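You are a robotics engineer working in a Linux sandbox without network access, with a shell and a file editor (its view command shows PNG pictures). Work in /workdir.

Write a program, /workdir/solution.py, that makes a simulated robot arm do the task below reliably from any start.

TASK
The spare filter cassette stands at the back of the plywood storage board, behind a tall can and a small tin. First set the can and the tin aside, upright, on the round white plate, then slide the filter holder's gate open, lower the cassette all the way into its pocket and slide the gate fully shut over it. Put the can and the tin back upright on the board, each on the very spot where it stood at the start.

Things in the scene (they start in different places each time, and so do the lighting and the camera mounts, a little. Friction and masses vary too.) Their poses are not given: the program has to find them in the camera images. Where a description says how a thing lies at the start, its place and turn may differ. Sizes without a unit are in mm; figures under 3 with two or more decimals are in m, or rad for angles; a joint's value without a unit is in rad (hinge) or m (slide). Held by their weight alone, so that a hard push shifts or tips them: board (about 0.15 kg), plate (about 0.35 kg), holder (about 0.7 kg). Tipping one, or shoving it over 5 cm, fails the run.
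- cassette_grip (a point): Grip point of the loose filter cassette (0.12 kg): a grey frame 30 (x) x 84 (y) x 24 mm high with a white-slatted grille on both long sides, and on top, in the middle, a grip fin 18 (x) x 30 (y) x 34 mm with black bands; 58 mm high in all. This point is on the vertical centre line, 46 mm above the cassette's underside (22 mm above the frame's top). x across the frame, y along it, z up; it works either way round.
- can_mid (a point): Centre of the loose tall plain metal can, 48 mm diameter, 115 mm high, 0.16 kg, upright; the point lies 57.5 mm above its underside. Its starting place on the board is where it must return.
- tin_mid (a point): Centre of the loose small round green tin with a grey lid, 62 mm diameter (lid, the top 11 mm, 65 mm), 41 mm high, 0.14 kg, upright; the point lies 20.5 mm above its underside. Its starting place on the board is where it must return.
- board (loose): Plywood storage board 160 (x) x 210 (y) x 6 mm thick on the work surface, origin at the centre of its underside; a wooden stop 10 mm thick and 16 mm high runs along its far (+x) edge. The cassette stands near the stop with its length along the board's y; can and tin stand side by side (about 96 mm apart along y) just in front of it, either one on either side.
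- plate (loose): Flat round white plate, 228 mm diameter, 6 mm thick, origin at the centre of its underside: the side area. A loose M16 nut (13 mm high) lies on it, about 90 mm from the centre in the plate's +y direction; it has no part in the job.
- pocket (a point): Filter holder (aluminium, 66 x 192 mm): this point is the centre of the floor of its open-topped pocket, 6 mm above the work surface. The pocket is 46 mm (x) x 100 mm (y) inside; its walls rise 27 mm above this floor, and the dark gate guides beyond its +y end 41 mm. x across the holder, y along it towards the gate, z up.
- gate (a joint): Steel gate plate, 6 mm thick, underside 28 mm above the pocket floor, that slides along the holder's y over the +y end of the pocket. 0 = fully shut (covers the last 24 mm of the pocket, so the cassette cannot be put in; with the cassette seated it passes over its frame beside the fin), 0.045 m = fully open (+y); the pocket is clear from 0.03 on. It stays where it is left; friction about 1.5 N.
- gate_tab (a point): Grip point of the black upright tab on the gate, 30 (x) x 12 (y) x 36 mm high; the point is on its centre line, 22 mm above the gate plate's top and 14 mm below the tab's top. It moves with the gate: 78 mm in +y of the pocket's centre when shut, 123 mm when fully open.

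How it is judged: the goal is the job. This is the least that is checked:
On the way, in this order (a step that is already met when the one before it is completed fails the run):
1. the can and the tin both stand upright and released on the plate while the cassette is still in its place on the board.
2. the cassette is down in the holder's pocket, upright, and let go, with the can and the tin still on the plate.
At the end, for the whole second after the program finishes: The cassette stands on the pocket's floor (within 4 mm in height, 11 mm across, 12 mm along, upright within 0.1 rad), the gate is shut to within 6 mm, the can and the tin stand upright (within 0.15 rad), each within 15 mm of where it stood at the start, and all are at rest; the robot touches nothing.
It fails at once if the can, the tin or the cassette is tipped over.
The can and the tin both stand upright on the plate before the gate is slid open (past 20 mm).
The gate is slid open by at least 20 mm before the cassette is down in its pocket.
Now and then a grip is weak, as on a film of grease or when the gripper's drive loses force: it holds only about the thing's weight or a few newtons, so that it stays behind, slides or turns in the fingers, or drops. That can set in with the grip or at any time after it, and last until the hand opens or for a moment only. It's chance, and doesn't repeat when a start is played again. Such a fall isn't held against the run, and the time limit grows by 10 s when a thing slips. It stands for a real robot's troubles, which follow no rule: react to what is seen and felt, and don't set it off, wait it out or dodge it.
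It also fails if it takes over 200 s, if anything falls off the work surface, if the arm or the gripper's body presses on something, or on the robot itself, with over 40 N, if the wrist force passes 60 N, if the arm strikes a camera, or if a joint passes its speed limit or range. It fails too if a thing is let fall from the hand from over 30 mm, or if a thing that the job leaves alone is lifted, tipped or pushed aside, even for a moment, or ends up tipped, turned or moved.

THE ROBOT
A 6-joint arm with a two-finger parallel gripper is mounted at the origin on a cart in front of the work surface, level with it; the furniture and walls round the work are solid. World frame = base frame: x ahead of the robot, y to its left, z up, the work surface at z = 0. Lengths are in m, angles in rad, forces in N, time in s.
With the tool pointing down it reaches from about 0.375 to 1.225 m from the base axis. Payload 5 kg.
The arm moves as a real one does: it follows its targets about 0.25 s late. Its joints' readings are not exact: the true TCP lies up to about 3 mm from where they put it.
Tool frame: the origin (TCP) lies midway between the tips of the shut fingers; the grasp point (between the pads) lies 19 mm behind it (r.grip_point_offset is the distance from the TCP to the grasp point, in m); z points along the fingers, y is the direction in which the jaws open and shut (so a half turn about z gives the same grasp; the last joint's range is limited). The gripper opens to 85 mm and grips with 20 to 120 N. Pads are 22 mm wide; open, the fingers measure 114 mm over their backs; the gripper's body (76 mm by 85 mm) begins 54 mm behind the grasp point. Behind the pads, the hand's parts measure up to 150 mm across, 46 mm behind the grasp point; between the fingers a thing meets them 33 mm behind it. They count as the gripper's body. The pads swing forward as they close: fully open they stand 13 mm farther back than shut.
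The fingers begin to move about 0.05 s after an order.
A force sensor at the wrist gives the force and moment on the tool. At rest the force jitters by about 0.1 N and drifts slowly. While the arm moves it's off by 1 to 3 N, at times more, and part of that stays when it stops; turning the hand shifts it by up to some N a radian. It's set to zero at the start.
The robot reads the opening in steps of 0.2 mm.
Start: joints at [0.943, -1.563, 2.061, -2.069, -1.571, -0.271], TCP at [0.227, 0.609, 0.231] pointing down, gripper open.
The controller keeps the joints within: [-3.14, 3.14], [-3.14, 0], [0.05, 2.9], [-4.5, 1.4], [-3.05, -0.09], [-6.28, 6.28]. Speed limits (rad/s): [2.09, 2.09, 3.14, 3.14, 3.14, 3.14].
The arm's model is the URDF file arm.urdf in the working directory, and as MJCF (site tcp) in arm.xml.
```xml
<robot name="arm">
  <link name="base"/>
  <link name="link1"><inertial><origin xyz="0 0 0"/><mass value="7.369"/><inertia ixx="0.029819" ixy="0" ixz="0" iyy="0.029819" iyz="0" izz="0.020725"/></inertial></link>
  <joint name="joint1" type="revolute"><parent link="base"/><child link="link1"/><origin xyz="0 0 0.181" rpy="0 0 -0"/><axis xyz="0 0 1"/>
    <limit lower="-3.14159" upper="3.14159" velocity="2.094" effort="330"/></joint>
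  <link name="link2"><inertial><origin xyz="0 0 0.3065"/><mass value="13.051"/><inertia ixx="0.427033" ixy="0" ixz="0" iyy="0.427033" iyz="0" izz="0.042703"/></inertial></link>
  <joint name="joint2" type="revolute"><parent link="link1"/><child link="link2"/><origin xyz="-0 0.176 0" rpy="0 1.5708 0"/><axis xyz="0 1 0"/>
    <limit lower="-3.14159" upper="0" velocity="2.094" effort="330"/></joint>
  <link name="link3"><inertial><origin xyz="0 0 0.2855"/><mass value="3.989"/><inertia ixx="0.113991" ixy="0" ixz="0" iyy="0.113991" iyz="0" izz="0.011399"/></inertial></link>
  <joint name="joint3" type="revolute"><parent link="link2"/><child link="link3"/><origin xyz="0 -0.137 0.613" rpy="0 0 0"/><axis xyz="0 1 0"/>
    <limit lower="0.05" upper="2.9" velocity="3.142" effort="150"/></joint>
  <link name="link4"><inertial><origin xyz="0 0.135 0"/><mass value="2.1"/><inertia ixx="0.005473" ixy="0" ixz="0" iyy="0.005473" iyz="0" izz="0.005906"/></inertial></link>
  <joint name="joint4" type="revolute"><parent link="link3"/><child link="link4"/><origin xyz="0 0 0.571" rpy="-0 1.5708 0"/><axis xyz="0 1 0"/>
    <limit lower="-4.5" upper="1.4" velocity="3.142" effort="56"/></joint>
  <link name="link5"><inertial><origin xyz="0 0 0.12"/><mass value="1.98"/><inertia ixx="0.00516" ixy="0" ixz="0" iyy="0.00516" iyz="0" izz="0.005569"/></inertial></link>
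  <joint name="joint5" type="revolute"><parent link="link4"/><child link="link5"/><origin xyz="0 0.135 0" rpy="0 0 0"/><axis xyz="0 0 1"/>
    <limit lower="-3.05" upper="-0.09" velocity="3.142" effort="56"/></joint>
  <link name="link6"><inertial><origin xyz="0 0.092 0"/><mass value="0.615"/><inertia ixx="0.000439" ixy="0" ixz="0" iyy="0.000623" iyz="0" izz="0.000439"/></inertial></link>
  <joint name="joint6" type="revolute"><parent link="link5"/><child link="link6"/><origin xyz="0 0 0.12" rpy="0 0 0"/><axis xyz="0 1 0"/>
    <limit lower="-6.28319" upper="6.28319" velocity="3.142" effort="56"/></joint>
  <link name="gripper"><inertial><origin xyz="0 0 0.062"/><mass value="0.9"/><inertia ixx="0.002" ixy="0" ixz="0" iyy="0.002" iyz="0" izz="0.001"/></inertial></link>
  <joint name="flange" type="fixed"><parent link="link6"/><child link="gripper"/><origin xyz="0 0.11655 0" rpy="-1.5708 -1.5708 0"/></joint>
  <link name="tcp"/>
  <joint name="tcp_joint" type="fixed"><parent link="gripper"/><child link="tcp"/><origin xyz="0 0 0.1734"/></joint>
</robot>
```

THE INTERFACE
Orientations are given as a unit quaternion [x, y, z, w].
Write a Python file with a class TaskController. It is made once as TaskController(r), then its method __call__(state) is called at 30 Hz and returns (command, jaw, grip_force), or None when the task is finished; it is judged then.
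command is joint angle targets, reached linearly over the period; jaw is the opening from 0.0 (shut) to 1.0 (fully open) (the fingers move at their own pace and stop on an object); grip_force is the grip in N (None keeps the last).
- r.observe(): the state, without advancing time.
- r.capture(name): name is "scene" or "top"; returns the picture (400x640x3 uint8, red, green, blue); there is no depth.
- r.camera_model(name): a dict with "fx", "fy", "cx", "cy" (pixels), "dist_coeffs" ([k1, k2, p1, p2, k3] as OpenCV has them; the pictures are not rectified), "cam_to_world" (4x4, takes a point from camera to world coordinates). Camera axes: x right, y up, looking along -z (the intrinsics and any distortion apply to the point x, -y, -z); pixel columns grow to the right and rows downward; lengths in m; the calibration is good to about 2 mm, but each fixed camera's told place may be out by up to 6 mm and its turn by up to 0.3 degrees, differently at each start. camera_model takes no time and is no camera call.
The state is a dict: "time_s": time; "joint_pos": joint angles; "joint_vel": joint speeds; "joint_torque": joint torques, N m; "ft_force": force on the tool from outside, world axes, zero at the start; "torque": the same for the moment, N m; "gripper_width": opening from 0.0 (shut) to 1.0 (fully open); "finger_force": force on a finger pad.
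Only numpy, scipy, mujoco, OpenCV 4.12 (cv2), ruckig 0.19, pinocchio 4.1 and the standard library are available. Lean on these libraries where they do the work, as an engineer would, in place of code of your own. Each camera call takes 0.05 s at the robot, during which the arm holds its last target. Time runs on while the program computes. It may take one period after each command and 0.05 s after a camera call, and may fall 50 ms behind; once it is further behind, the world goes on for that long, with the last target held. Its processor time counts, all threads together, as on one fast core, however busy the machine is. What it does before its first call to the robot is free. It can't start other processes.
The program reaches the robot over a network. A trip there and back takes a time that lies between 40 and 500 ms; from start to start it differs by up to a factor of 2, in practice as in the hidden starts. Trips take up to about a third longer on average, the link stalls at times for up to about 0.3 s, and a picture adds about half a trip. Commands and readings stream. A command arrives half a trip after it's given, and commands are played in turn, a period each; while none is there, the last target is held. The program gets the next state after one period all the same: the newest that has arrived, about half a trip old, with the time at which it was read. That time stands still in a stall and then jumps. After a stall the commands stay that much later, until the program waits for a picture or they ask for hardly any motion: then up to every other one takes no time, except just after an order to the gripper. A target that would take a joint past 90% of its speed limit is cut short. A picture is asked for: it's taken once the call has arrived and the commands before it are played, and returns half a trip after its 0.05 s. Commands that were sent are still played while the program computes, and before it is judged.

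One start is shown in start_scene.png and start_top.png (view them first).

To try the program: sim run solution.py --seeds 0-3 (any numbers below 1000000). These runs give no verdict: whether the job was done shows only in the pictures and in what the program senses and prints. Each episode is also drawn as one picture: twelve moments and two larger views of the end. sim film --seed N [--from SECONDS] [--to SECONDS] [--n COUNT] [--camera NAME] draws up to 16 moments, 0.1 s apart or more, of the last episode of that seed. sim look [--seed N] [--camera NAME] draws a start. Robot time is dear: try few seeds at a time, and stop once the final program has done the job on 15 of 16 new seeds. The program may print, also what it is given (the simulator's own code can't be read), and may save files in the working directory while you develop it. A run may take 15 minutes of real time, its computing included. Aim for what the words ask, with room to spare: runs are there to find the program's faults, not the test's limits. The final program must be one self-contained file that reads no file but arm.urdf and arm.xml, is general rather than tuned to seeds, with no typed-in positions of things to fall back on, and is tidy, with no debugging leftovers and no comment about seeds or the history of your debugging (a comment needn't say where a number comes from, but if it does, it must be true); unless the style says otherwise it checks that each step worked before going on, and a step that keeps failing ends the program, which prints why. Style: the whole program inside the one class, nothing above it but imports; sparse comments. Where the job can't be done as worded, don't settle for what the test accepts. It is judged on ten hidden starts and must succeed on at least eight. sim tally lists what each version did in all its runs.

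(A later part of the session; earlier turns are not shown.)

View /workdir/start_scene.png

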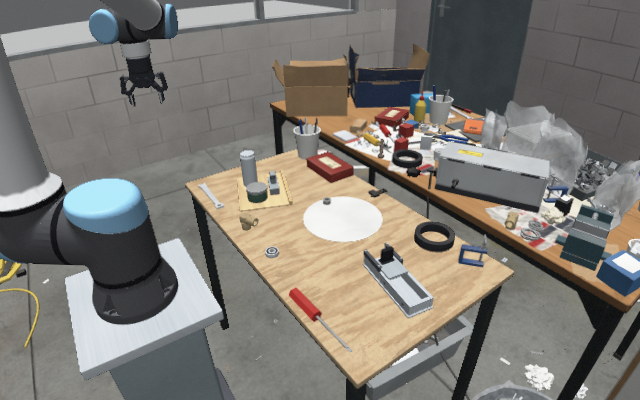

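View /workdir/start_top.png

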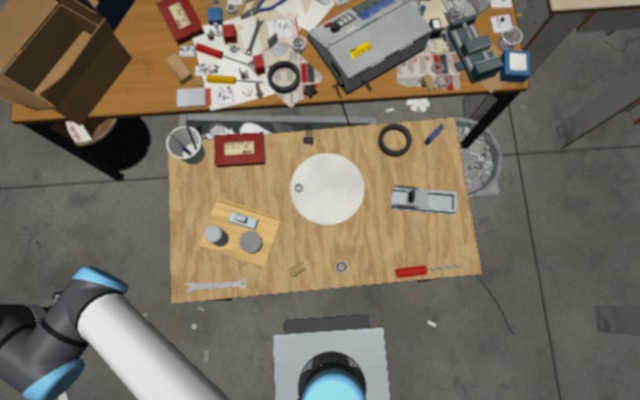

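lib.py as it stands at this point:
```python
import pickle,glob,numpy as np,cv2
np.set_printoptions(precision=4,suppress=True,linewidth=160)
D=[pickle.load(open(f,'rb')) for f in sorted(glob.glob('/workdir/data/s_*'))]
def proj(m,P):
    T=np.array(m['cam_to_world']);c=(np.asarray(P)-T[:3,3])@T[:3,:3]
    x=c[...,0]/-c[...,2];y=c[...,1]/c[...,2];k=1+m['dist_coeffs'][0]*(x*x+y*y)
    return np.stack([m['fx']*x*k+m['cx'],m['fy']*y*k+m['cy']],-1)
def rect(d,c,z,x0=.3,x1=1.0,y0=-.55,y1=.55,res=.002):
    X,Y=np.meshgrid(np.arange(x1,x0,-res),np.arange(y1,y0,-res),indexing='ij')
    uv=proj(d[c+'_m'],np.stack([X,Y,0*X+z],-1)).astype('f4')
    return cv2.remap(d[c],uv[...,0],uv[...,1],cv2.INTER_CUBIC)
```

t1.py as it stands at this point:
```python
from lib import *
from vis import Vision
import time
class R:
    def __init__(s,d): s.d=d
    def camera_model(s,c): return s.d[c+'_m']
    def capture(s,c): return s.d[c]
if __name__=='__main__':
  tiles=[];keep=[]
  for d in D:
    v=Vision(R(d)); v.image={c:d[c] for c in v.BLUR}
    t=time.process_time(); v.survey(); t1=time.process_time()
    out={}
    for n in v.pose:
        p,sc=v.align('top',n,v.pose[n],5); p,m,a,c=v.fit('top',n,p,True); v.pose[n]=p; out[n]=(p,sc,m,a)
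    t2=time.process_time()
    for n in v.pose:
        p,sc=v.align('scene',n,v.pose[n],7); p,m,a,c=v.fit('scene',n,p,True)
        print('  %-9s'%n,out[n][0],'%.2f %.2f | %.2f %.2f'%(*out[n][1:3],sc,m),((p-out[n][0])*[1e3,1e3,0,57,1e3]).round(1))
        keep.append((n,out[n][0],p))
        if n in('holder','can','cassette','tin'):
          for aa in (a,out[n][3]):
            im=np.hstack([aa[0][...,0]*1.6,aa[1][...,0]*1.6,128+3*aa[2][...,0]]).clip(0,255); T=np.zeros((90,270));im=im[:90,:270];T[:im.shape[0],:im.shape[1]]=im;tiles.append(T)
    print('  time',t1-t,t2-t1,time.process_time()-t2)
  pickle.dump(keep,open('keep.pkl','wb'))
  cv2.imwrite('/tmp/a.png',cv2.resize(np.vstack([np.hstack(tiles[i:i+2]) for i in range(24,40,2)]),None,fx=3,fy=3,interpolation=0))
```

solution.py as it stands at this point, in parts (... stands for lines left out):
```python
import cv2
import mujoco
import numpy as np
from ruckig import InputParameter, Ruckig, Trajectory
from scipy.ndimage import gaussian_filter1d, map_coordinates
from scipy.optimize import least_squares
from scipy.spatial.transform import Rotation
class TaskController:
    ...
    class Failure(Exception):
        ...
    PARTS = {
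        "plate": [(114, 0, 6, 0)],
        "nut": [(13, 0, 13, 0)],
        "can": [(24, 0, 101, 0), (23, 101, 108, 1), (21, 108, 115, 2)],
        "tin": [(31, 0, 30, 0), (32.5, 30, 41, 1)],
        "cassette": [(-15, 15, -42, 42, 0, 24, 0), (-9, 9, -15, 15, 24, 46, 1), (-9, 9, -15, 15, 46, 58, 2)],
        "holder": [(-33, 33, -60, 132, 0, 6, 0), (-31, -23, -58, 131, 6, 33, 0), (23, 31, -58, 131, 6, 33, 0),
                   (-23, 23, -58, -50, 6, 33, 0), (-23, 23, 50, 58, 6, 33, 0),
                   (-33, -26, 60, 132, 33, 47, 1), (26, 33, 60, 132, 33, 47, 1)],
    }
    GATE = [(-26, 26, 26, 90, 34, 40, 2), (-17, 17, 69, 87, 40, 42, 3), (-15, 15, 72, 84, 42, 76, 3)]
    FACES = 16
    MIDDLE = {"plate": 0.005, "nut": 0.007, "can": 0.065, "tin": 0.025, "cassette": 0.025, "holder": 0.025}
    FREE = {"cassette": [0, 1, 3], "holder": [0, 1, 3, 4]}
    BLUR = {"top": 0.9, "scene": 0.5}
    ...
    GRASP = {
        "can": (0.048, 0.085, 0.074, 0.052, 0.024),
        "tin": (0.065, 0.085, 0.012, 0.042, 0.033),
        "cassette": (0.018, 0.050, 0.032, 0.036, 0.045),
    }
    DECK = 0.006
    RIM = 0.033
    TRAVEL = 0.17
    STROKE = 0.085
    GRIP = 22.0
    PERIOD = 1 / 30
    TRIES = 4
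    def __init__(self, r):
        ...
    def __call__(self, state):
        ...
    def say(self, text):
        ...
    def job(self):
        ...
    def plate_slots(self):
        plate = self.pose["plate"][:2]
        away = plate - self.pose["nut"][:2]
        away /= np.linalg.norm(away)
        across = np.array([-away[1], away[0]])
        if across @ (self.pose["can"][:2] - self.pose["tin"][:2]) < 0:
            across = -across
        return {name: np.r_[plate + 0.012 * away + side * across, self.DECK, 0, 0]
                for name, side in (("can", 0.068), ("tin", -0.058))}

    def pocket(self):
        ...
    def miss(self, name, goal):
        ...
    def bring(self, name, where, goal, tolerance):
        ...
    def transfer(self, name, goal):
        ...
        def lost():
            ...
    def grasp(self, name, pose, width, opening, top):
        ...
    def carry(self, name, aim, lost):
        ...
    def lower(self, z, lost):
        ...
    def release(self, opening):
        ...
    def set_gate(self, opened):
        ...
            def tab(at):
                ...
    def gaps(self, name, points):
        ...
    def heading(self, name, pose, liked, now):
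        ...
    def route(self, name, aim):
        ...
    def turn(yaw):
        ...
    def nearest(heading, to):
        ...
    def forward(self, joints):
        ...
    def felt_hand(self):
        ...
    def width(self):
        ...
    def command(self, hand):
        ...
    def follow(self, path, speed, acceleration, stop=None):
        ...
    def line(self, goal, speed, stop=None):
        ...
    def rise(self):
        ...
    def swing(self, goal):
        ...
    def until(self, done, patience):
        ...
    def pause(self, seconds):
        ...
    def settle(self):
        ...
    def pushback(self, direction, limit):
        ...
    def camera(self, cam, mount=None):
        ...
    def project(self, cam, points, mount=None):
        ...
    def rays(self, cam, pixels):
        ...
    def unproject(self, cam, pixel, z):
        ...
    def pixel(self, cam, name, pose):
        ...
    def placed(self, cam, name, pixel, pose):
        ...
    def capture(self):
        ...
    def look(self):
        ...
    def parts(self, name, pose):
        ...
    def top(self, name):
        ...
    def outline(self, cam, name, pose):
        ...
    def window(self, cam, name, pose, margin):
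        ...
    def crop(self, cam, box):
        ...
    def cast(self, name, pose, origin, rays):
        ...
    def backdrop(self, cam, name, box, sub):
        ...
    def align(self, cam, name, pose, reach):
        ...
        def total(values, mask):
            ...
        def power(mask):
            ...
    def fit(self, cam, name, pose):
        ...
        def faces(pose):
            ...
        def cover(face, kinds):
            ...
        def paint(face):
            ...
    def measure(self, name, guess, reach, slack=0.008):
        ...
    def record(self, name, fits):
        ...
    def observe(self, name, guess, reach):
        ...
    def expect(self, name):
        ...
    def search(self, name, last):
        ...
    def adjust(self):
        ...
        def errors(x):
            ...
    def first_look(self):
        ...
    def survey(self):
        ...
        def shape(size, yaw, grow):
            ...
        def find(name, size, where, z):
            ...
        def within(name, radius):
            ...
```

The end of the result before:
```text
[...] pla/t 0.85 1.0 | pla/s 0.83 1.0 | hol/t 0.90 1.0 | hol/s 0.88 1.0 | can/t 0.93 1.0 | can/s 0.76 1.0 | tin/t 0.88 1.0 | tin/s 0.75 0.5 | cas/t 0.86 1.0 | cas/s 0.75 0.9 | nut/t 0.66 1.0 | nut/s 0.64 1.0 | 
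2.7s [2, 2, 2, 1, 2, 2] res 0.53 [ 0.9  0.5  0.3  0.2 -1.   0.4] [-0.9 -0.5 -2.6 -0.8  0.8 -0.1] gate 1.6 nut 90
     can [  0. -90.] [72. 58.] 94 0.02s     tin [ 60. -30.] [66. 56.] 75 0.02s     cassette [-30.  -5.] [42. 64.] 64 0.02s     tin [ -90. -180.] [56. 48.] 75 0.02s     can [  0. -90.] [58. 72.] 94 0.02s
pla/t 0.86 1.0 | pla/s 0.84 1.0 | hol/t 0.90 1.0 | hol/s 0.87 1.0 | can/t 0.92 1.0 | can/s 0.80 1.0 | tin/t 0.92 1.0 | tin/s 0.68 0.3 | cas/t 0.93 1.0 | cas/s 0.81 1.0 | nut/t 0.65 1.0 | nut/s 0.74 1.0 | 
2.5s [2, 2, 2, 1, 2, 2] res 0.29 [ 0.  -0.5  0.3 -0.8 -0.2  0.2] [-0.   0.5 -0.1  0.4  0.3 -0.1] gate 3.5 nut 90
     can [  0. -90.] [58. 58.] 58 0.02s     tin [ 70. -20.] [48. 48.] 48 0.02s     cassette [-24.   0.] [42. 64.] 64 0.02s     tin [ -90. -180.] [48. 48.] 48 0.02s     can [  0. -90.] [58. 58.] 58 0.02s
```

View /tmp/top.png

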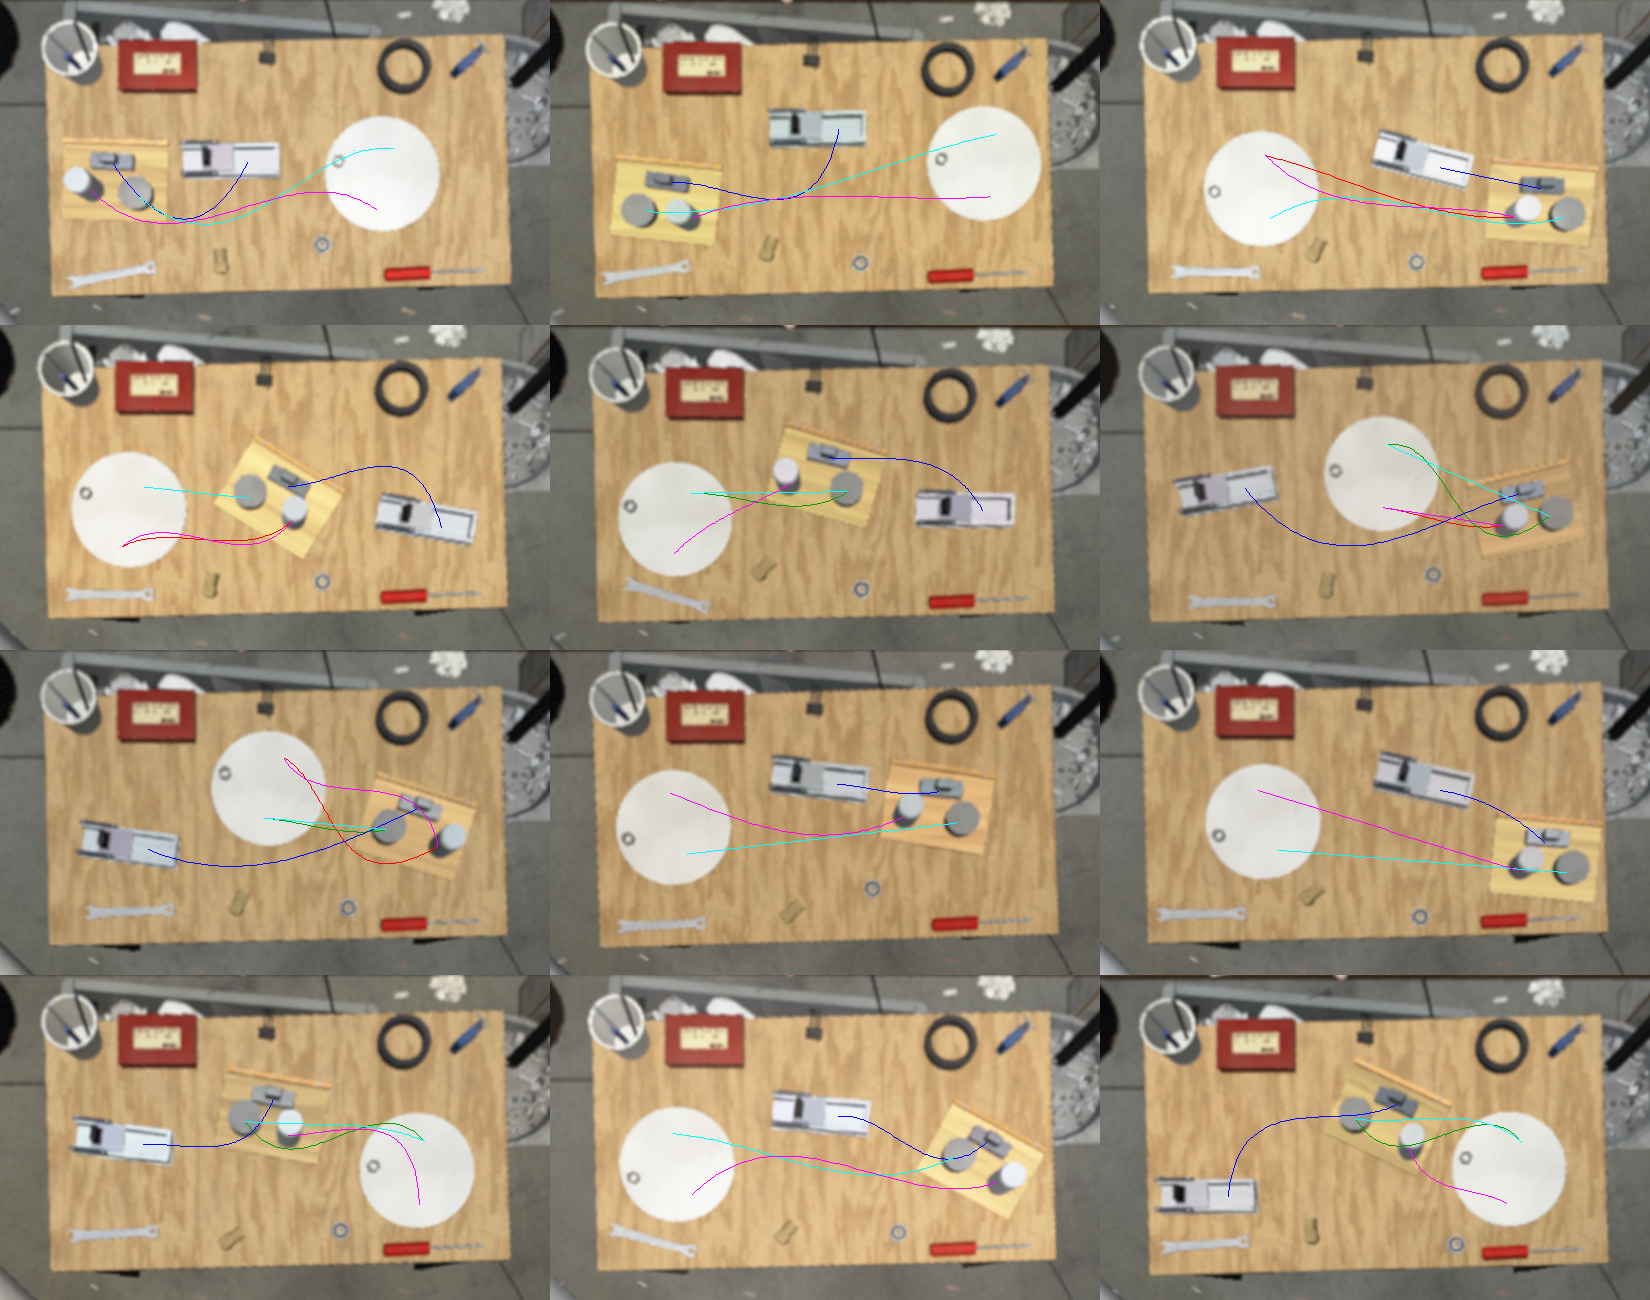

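```bash
cd /workdir; python - <<'E'
s=open('solution.py').read()
a='if across @ (self.pose["can"][:2] - self.pose["tin"][:2]) < 0:'
assert a in s
s=s.replace(a,'if across @ plate < 0:')
open('solution.py','w').write(s)
E
cat > devtail.py <<'E'

import pickle, time
_Base = TaskController
class TaskController(_Base):
    def __init__(s, r):
        super().__init__(r); s.log=[]; s.pics=[]; s.tag='%.2f'%time.time(); s.notes=[]
    def capture(s):
        super().capture(); s.pics.append((s.state['time_s'],s.image,{k:v.copy() for k,v in s.pose.items()},dict(s.mount)))
    def measure(s,name,guess,reach,slack=0.008):
        o=super().measure(name,guess,reach,slack)
        if len(s.pics)>1: print('      m',name,'%.2f'%o[0],{c:((p-guess)*[1e3,1e3,1e3,57,1e3]).round(1).tolist() for c,p in o[1].items()})
        return o
    def lower(s,z,lost):
        o=yield from super().lower(z,lost); print('      short %.1f'%(o*1e3)); return o
    def __call__(s, st):
        try: o=super().__call__(st)
        except Exception:
            import traceback; traceback.print_exc(); print(traceback.format_exc()); o=None
        s.log.append((st,s.hand.copy(),s.felt_hand(),s.opening))
        if o is None:
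            print('log',s.tag)
            pickle.dump(dict(log=s.log,pics=s.pics,lens=s.lens,sight=s.sightings,mount=s.mount),open(f'/workdir/data/r_{s.tag}.pkl','wb'))
        return o
E
cat solution.py devtail.py > dev.py; time sim run dev.py --seeds 0-1
```

```text
seed 0: ran (125.82 s, 3.43 s of it while the program computed)
  peaks (forces smoothed over 0.04 s; joint_speed as a share of its limit): {'wrist_N': 59.74, 'joint_speed': 0.59}
  printed:
          short -0.1
          m can 1.77 {'top': [2.9, 2.1, 0.0, 0.0, 0.0], 'scene': [2.5, 2.8, 0.0, 0.0, 0.0]}
      20.6 s  can on the plate, 0.4 mm from the aim
          short 0.6
          m tin 1.67 {'top': [-1.5, -4.6, 0.0, 0.0, 0.0], 'scene': [-0.9, -2.9, 0.0, 0.0, 0.0]}
      41.6 s  tin on the plate, 3.2 mm from the aim
          m holder 1.79 {'top': [-0.3, 0.6, 0.0, -0.2, 34.9], 'scene': [-0.8, -0.1, 0.0, -0.4, 34.6]}
      53.3 s  gate open at 39.2 mm
          m cassette 1.73 {'top': [0.1, 0.7, 0.0, 0.6, 0.0], 'scene': [0.7, 0.2, 0.0, -0.4, 0.0]}
          short 0.0
          m holder 1.35 {'top': [-0.0, 0.4, 0.0, -0.1, -0.2], 'scene': [-0.6, -0.6, 0.0, -0.2, 0.1]}
          m cassette 1.61 {'top': [0.4, 0.5, 0.0, -0.5, 0.0], 'scene': [-0.4, -1.5, 0.0, -2.2, 0.0]}
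      71.4 s  cassette in the pocket, 0.6 mm from the aim
          m holder 1.71 {'top': [-1.5, -3.4, 0.0, -0.3, -39.4], 'scene': [-1.9, -4.3, 0.0, -0.4, -39.1]}
      84.4 s  gate shut at -0.1 mm
          short -0.1
          m tin 1.77 {'top': [-0.3, -0.3, 0.0, 0.0, 0.0], 'scene': [-0.3, -0.8, 0.0, 0.0, 0.0]}
     105.0 s  tin back on its spot, 0.9 mm from the aim
          short 0.6
          m can 1.72 {'top': [1.9, -0.7, 0.0, 0.0, 0.0], 'scene': [2.5, 3.2, 0.0, 0.0, 0.0]}
     123.7 s  can back on its spot, 1.7 mm from the aim
          m tin 1.77 {'top': [-0.1, 0.2, 0.0, 0.0, 0.0], 'scene': [-0.2, -0.4, 0.0, 0.0, 0.0]}
          m cassette 1.49 {'top': [-1.5, -3.3, 0.0, -0.4, 0.0], 'scene': [-2.5, -5.7, 0.0, -1.5, 0.0]}
     123.7 s  job done
    log 1799218668.03
seed 1: ran (130.0 s, 2.83 s of it while the program computed)
  peaks (forces smoothed over 0.04 s; joint_speed as a share of its limit): {'wrist_N': 52.03, 'joint_speed': 0.5}
  printed:
          short -0.4
          m can 1.68 {'top': [-3.5, 0.0, 0.0, 0.0, 0.0], 'scene': [-5.1, 1.7, 0.0, 0.0, 0.0]}
      21.8 s  can on the plate, 2.2 mm from the aim
          short 0.2
          m tin 1.74 {'top': [0.1, 0.4, 0.0, 0.0, 0.0], 'scene': [1.0, 0.2, 0.0, 0.0, 0.0]}
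      42.6 s  tin on the plate, 0.4 mm from the aim
          m holder 1.79 {'top': [-0.4, 1.6, 0.0, -0.2, 37.0], 'scene': [-0.3, 1.8, 0.0, -0.2, 37.4]}
      54.1 s  gate open at 39.7 mm
          m cassette 1.63 {'top': [-0.3, -0.2, 0.0, -0.1, 0.0], 'scene': [0.7, 1.7, 0.0, -1.0, 0.0]}
          short 0.0
          m holder 1.53 {'top': [-0.1, 0.1, 0.0, -0.1, -0.4], 'scene': [-0.2, 0.1, 0.0, -0.2, 0.4]}
          m cassette 1.45 {'top': [-1.3, 1.6, 0.0, -1.4, 0.0], 'scene': [-1.9, 0.5, 0.0, -0.1, 0.0]}
      73.0 s  cassette in the pocket, 1.3 mm from the aim
          m holder 1.75 {'top': [-0.3, -2.0, 0.0, -0.1, -39.8], 'scene': [-0.2, -2.0, 0.0, -0.2, -39.8]}
      85.7 s  gate shut at -0.1 mm
          short 0.3
          m tin 1.76 {'top': [-1.1, -0.0, 0.0, 0.0, 0.0], 'scene': [-1.1, 0.8, 0.0, 0.0, 0.0]}
     107.1 s  tin back on its spot, 0.7 mm from the aim
          short 0.9
          m can 1.74 {'top': [-1.3, 1.6, 0.0, 0.0, 0.0], 'scene': [-1.6, 1.8, 0.0, 0.0, 0.0]}
     127.7 s  can back on its spot, 1.8 mm from the aim
          m tin 0.91 {'top': [-0.2, -0.3, 0.0, 0.0, 0.0]}
          m cassette 1.41 {'top': [-0.1, -2.5, 0.0, -0.1, 0.0], 'scene': [-1.2, -3.1, 0.0, 0.4, 0.0]}
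     127.7 s  job done
    log 1799218668.03
seed 0 drawn, picture: /workdir/pics/film_14_0.png
seed 1 drawn, picture: /workdir/pics/film_14_1.png
2 run

real	3m27.439s
user	0m0.043s
sys	0m0.008s
```

View /workdir/pics/film_14_0.png

```bash
cd /workdir; ls -la data/r_*; cat > tr.py <<'E'
from lib import *
import sys
def load(f):
    d=pickle.load(open(f,'rb'));L=d['log']
    return d,np.array([[l[0]['time_s'],*(l[1][:3]*1e3),*((l[2]-l[1])[:3]*1e3),*l[0]['ft_force'],l[0]['gripper_width']*85,l[3]*1e3,l[0]['finger_force'],*l[0]['torque']] for l in L])
def plot(A,f):
    W=1900;im=np.full((1000,W,3),255,'u1');t=(A[:,0]-A[0,0])/(A[-1,0]-A[0,0])*(W-1)
    for k,(cols,lo,hi) in enumerate([((3,),0,240),((7,8,9),-8,12),((7,8,9),-10,60),((10,11,12),0,90)]):
        for c,col in zip(cols,[(0,0,255),(0,160,0),(255,0,0)]):
            cv2.polylines(im,[np.int32(np.c_[t,250*(k+1)-(A[:,c].clip(lo,hi)-lo)/(hi-lo)*248])],False,col)
        cv2.line(im,(0,250*k),(W,250*k),(0,0,0));cv2.putText(im,f'{lo}..{hi}',(0,250*k+30),0,.5,(0,0,0))
    for s in range(int(A[0,0])+1,int(A[-1,0]),5): cv2.putText(im,str(s),(int((s-A[0,0])/(A[-1,0]-A[0,0])*W),12),0,.4,(0,0,0))
    cv2.imwrite(f,im)
if __name__=='__main__':
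    d,A=load(sys.argv[1]);np.set_printoptions(precision=1,threshold=99999)
    if len(sys.argv)>2:
        A=A[(A[:,0]>float(sys.argv[2]))&(A[:,0]<float(sys.argv[3]))];print(A[::int(sys.argv[4]),:13])
    plot(A,'/tmp/a.png')
E
python tr.py data/r_*03.pkl
```

View /tmp/a.png

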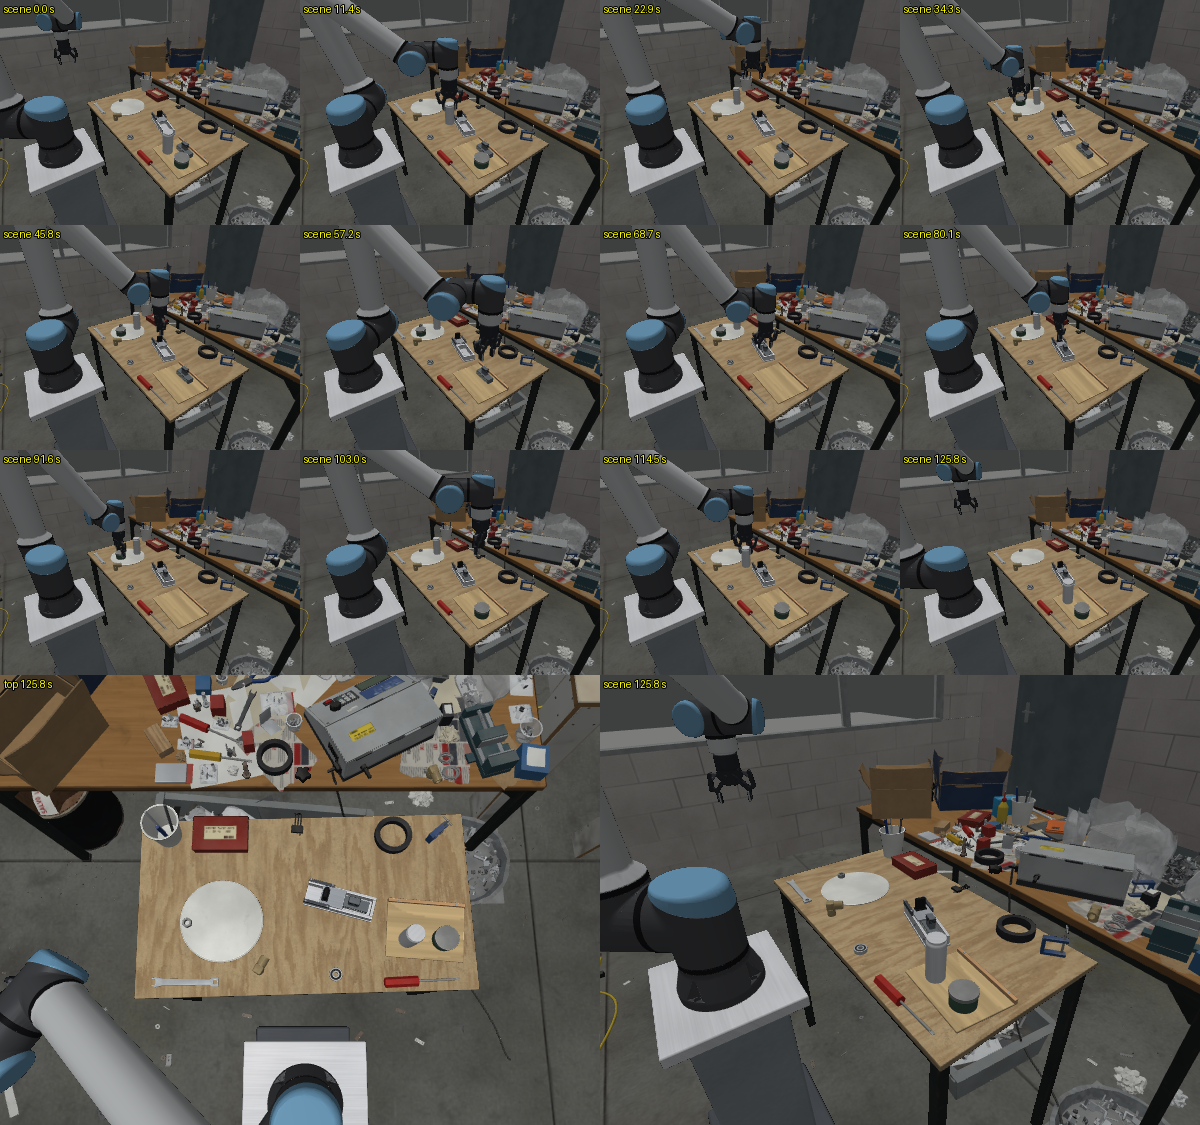

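```text
-rw-r--r-- 1 agent agent 14206096 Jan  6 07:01 data/r_1799218668.03.pkl
```

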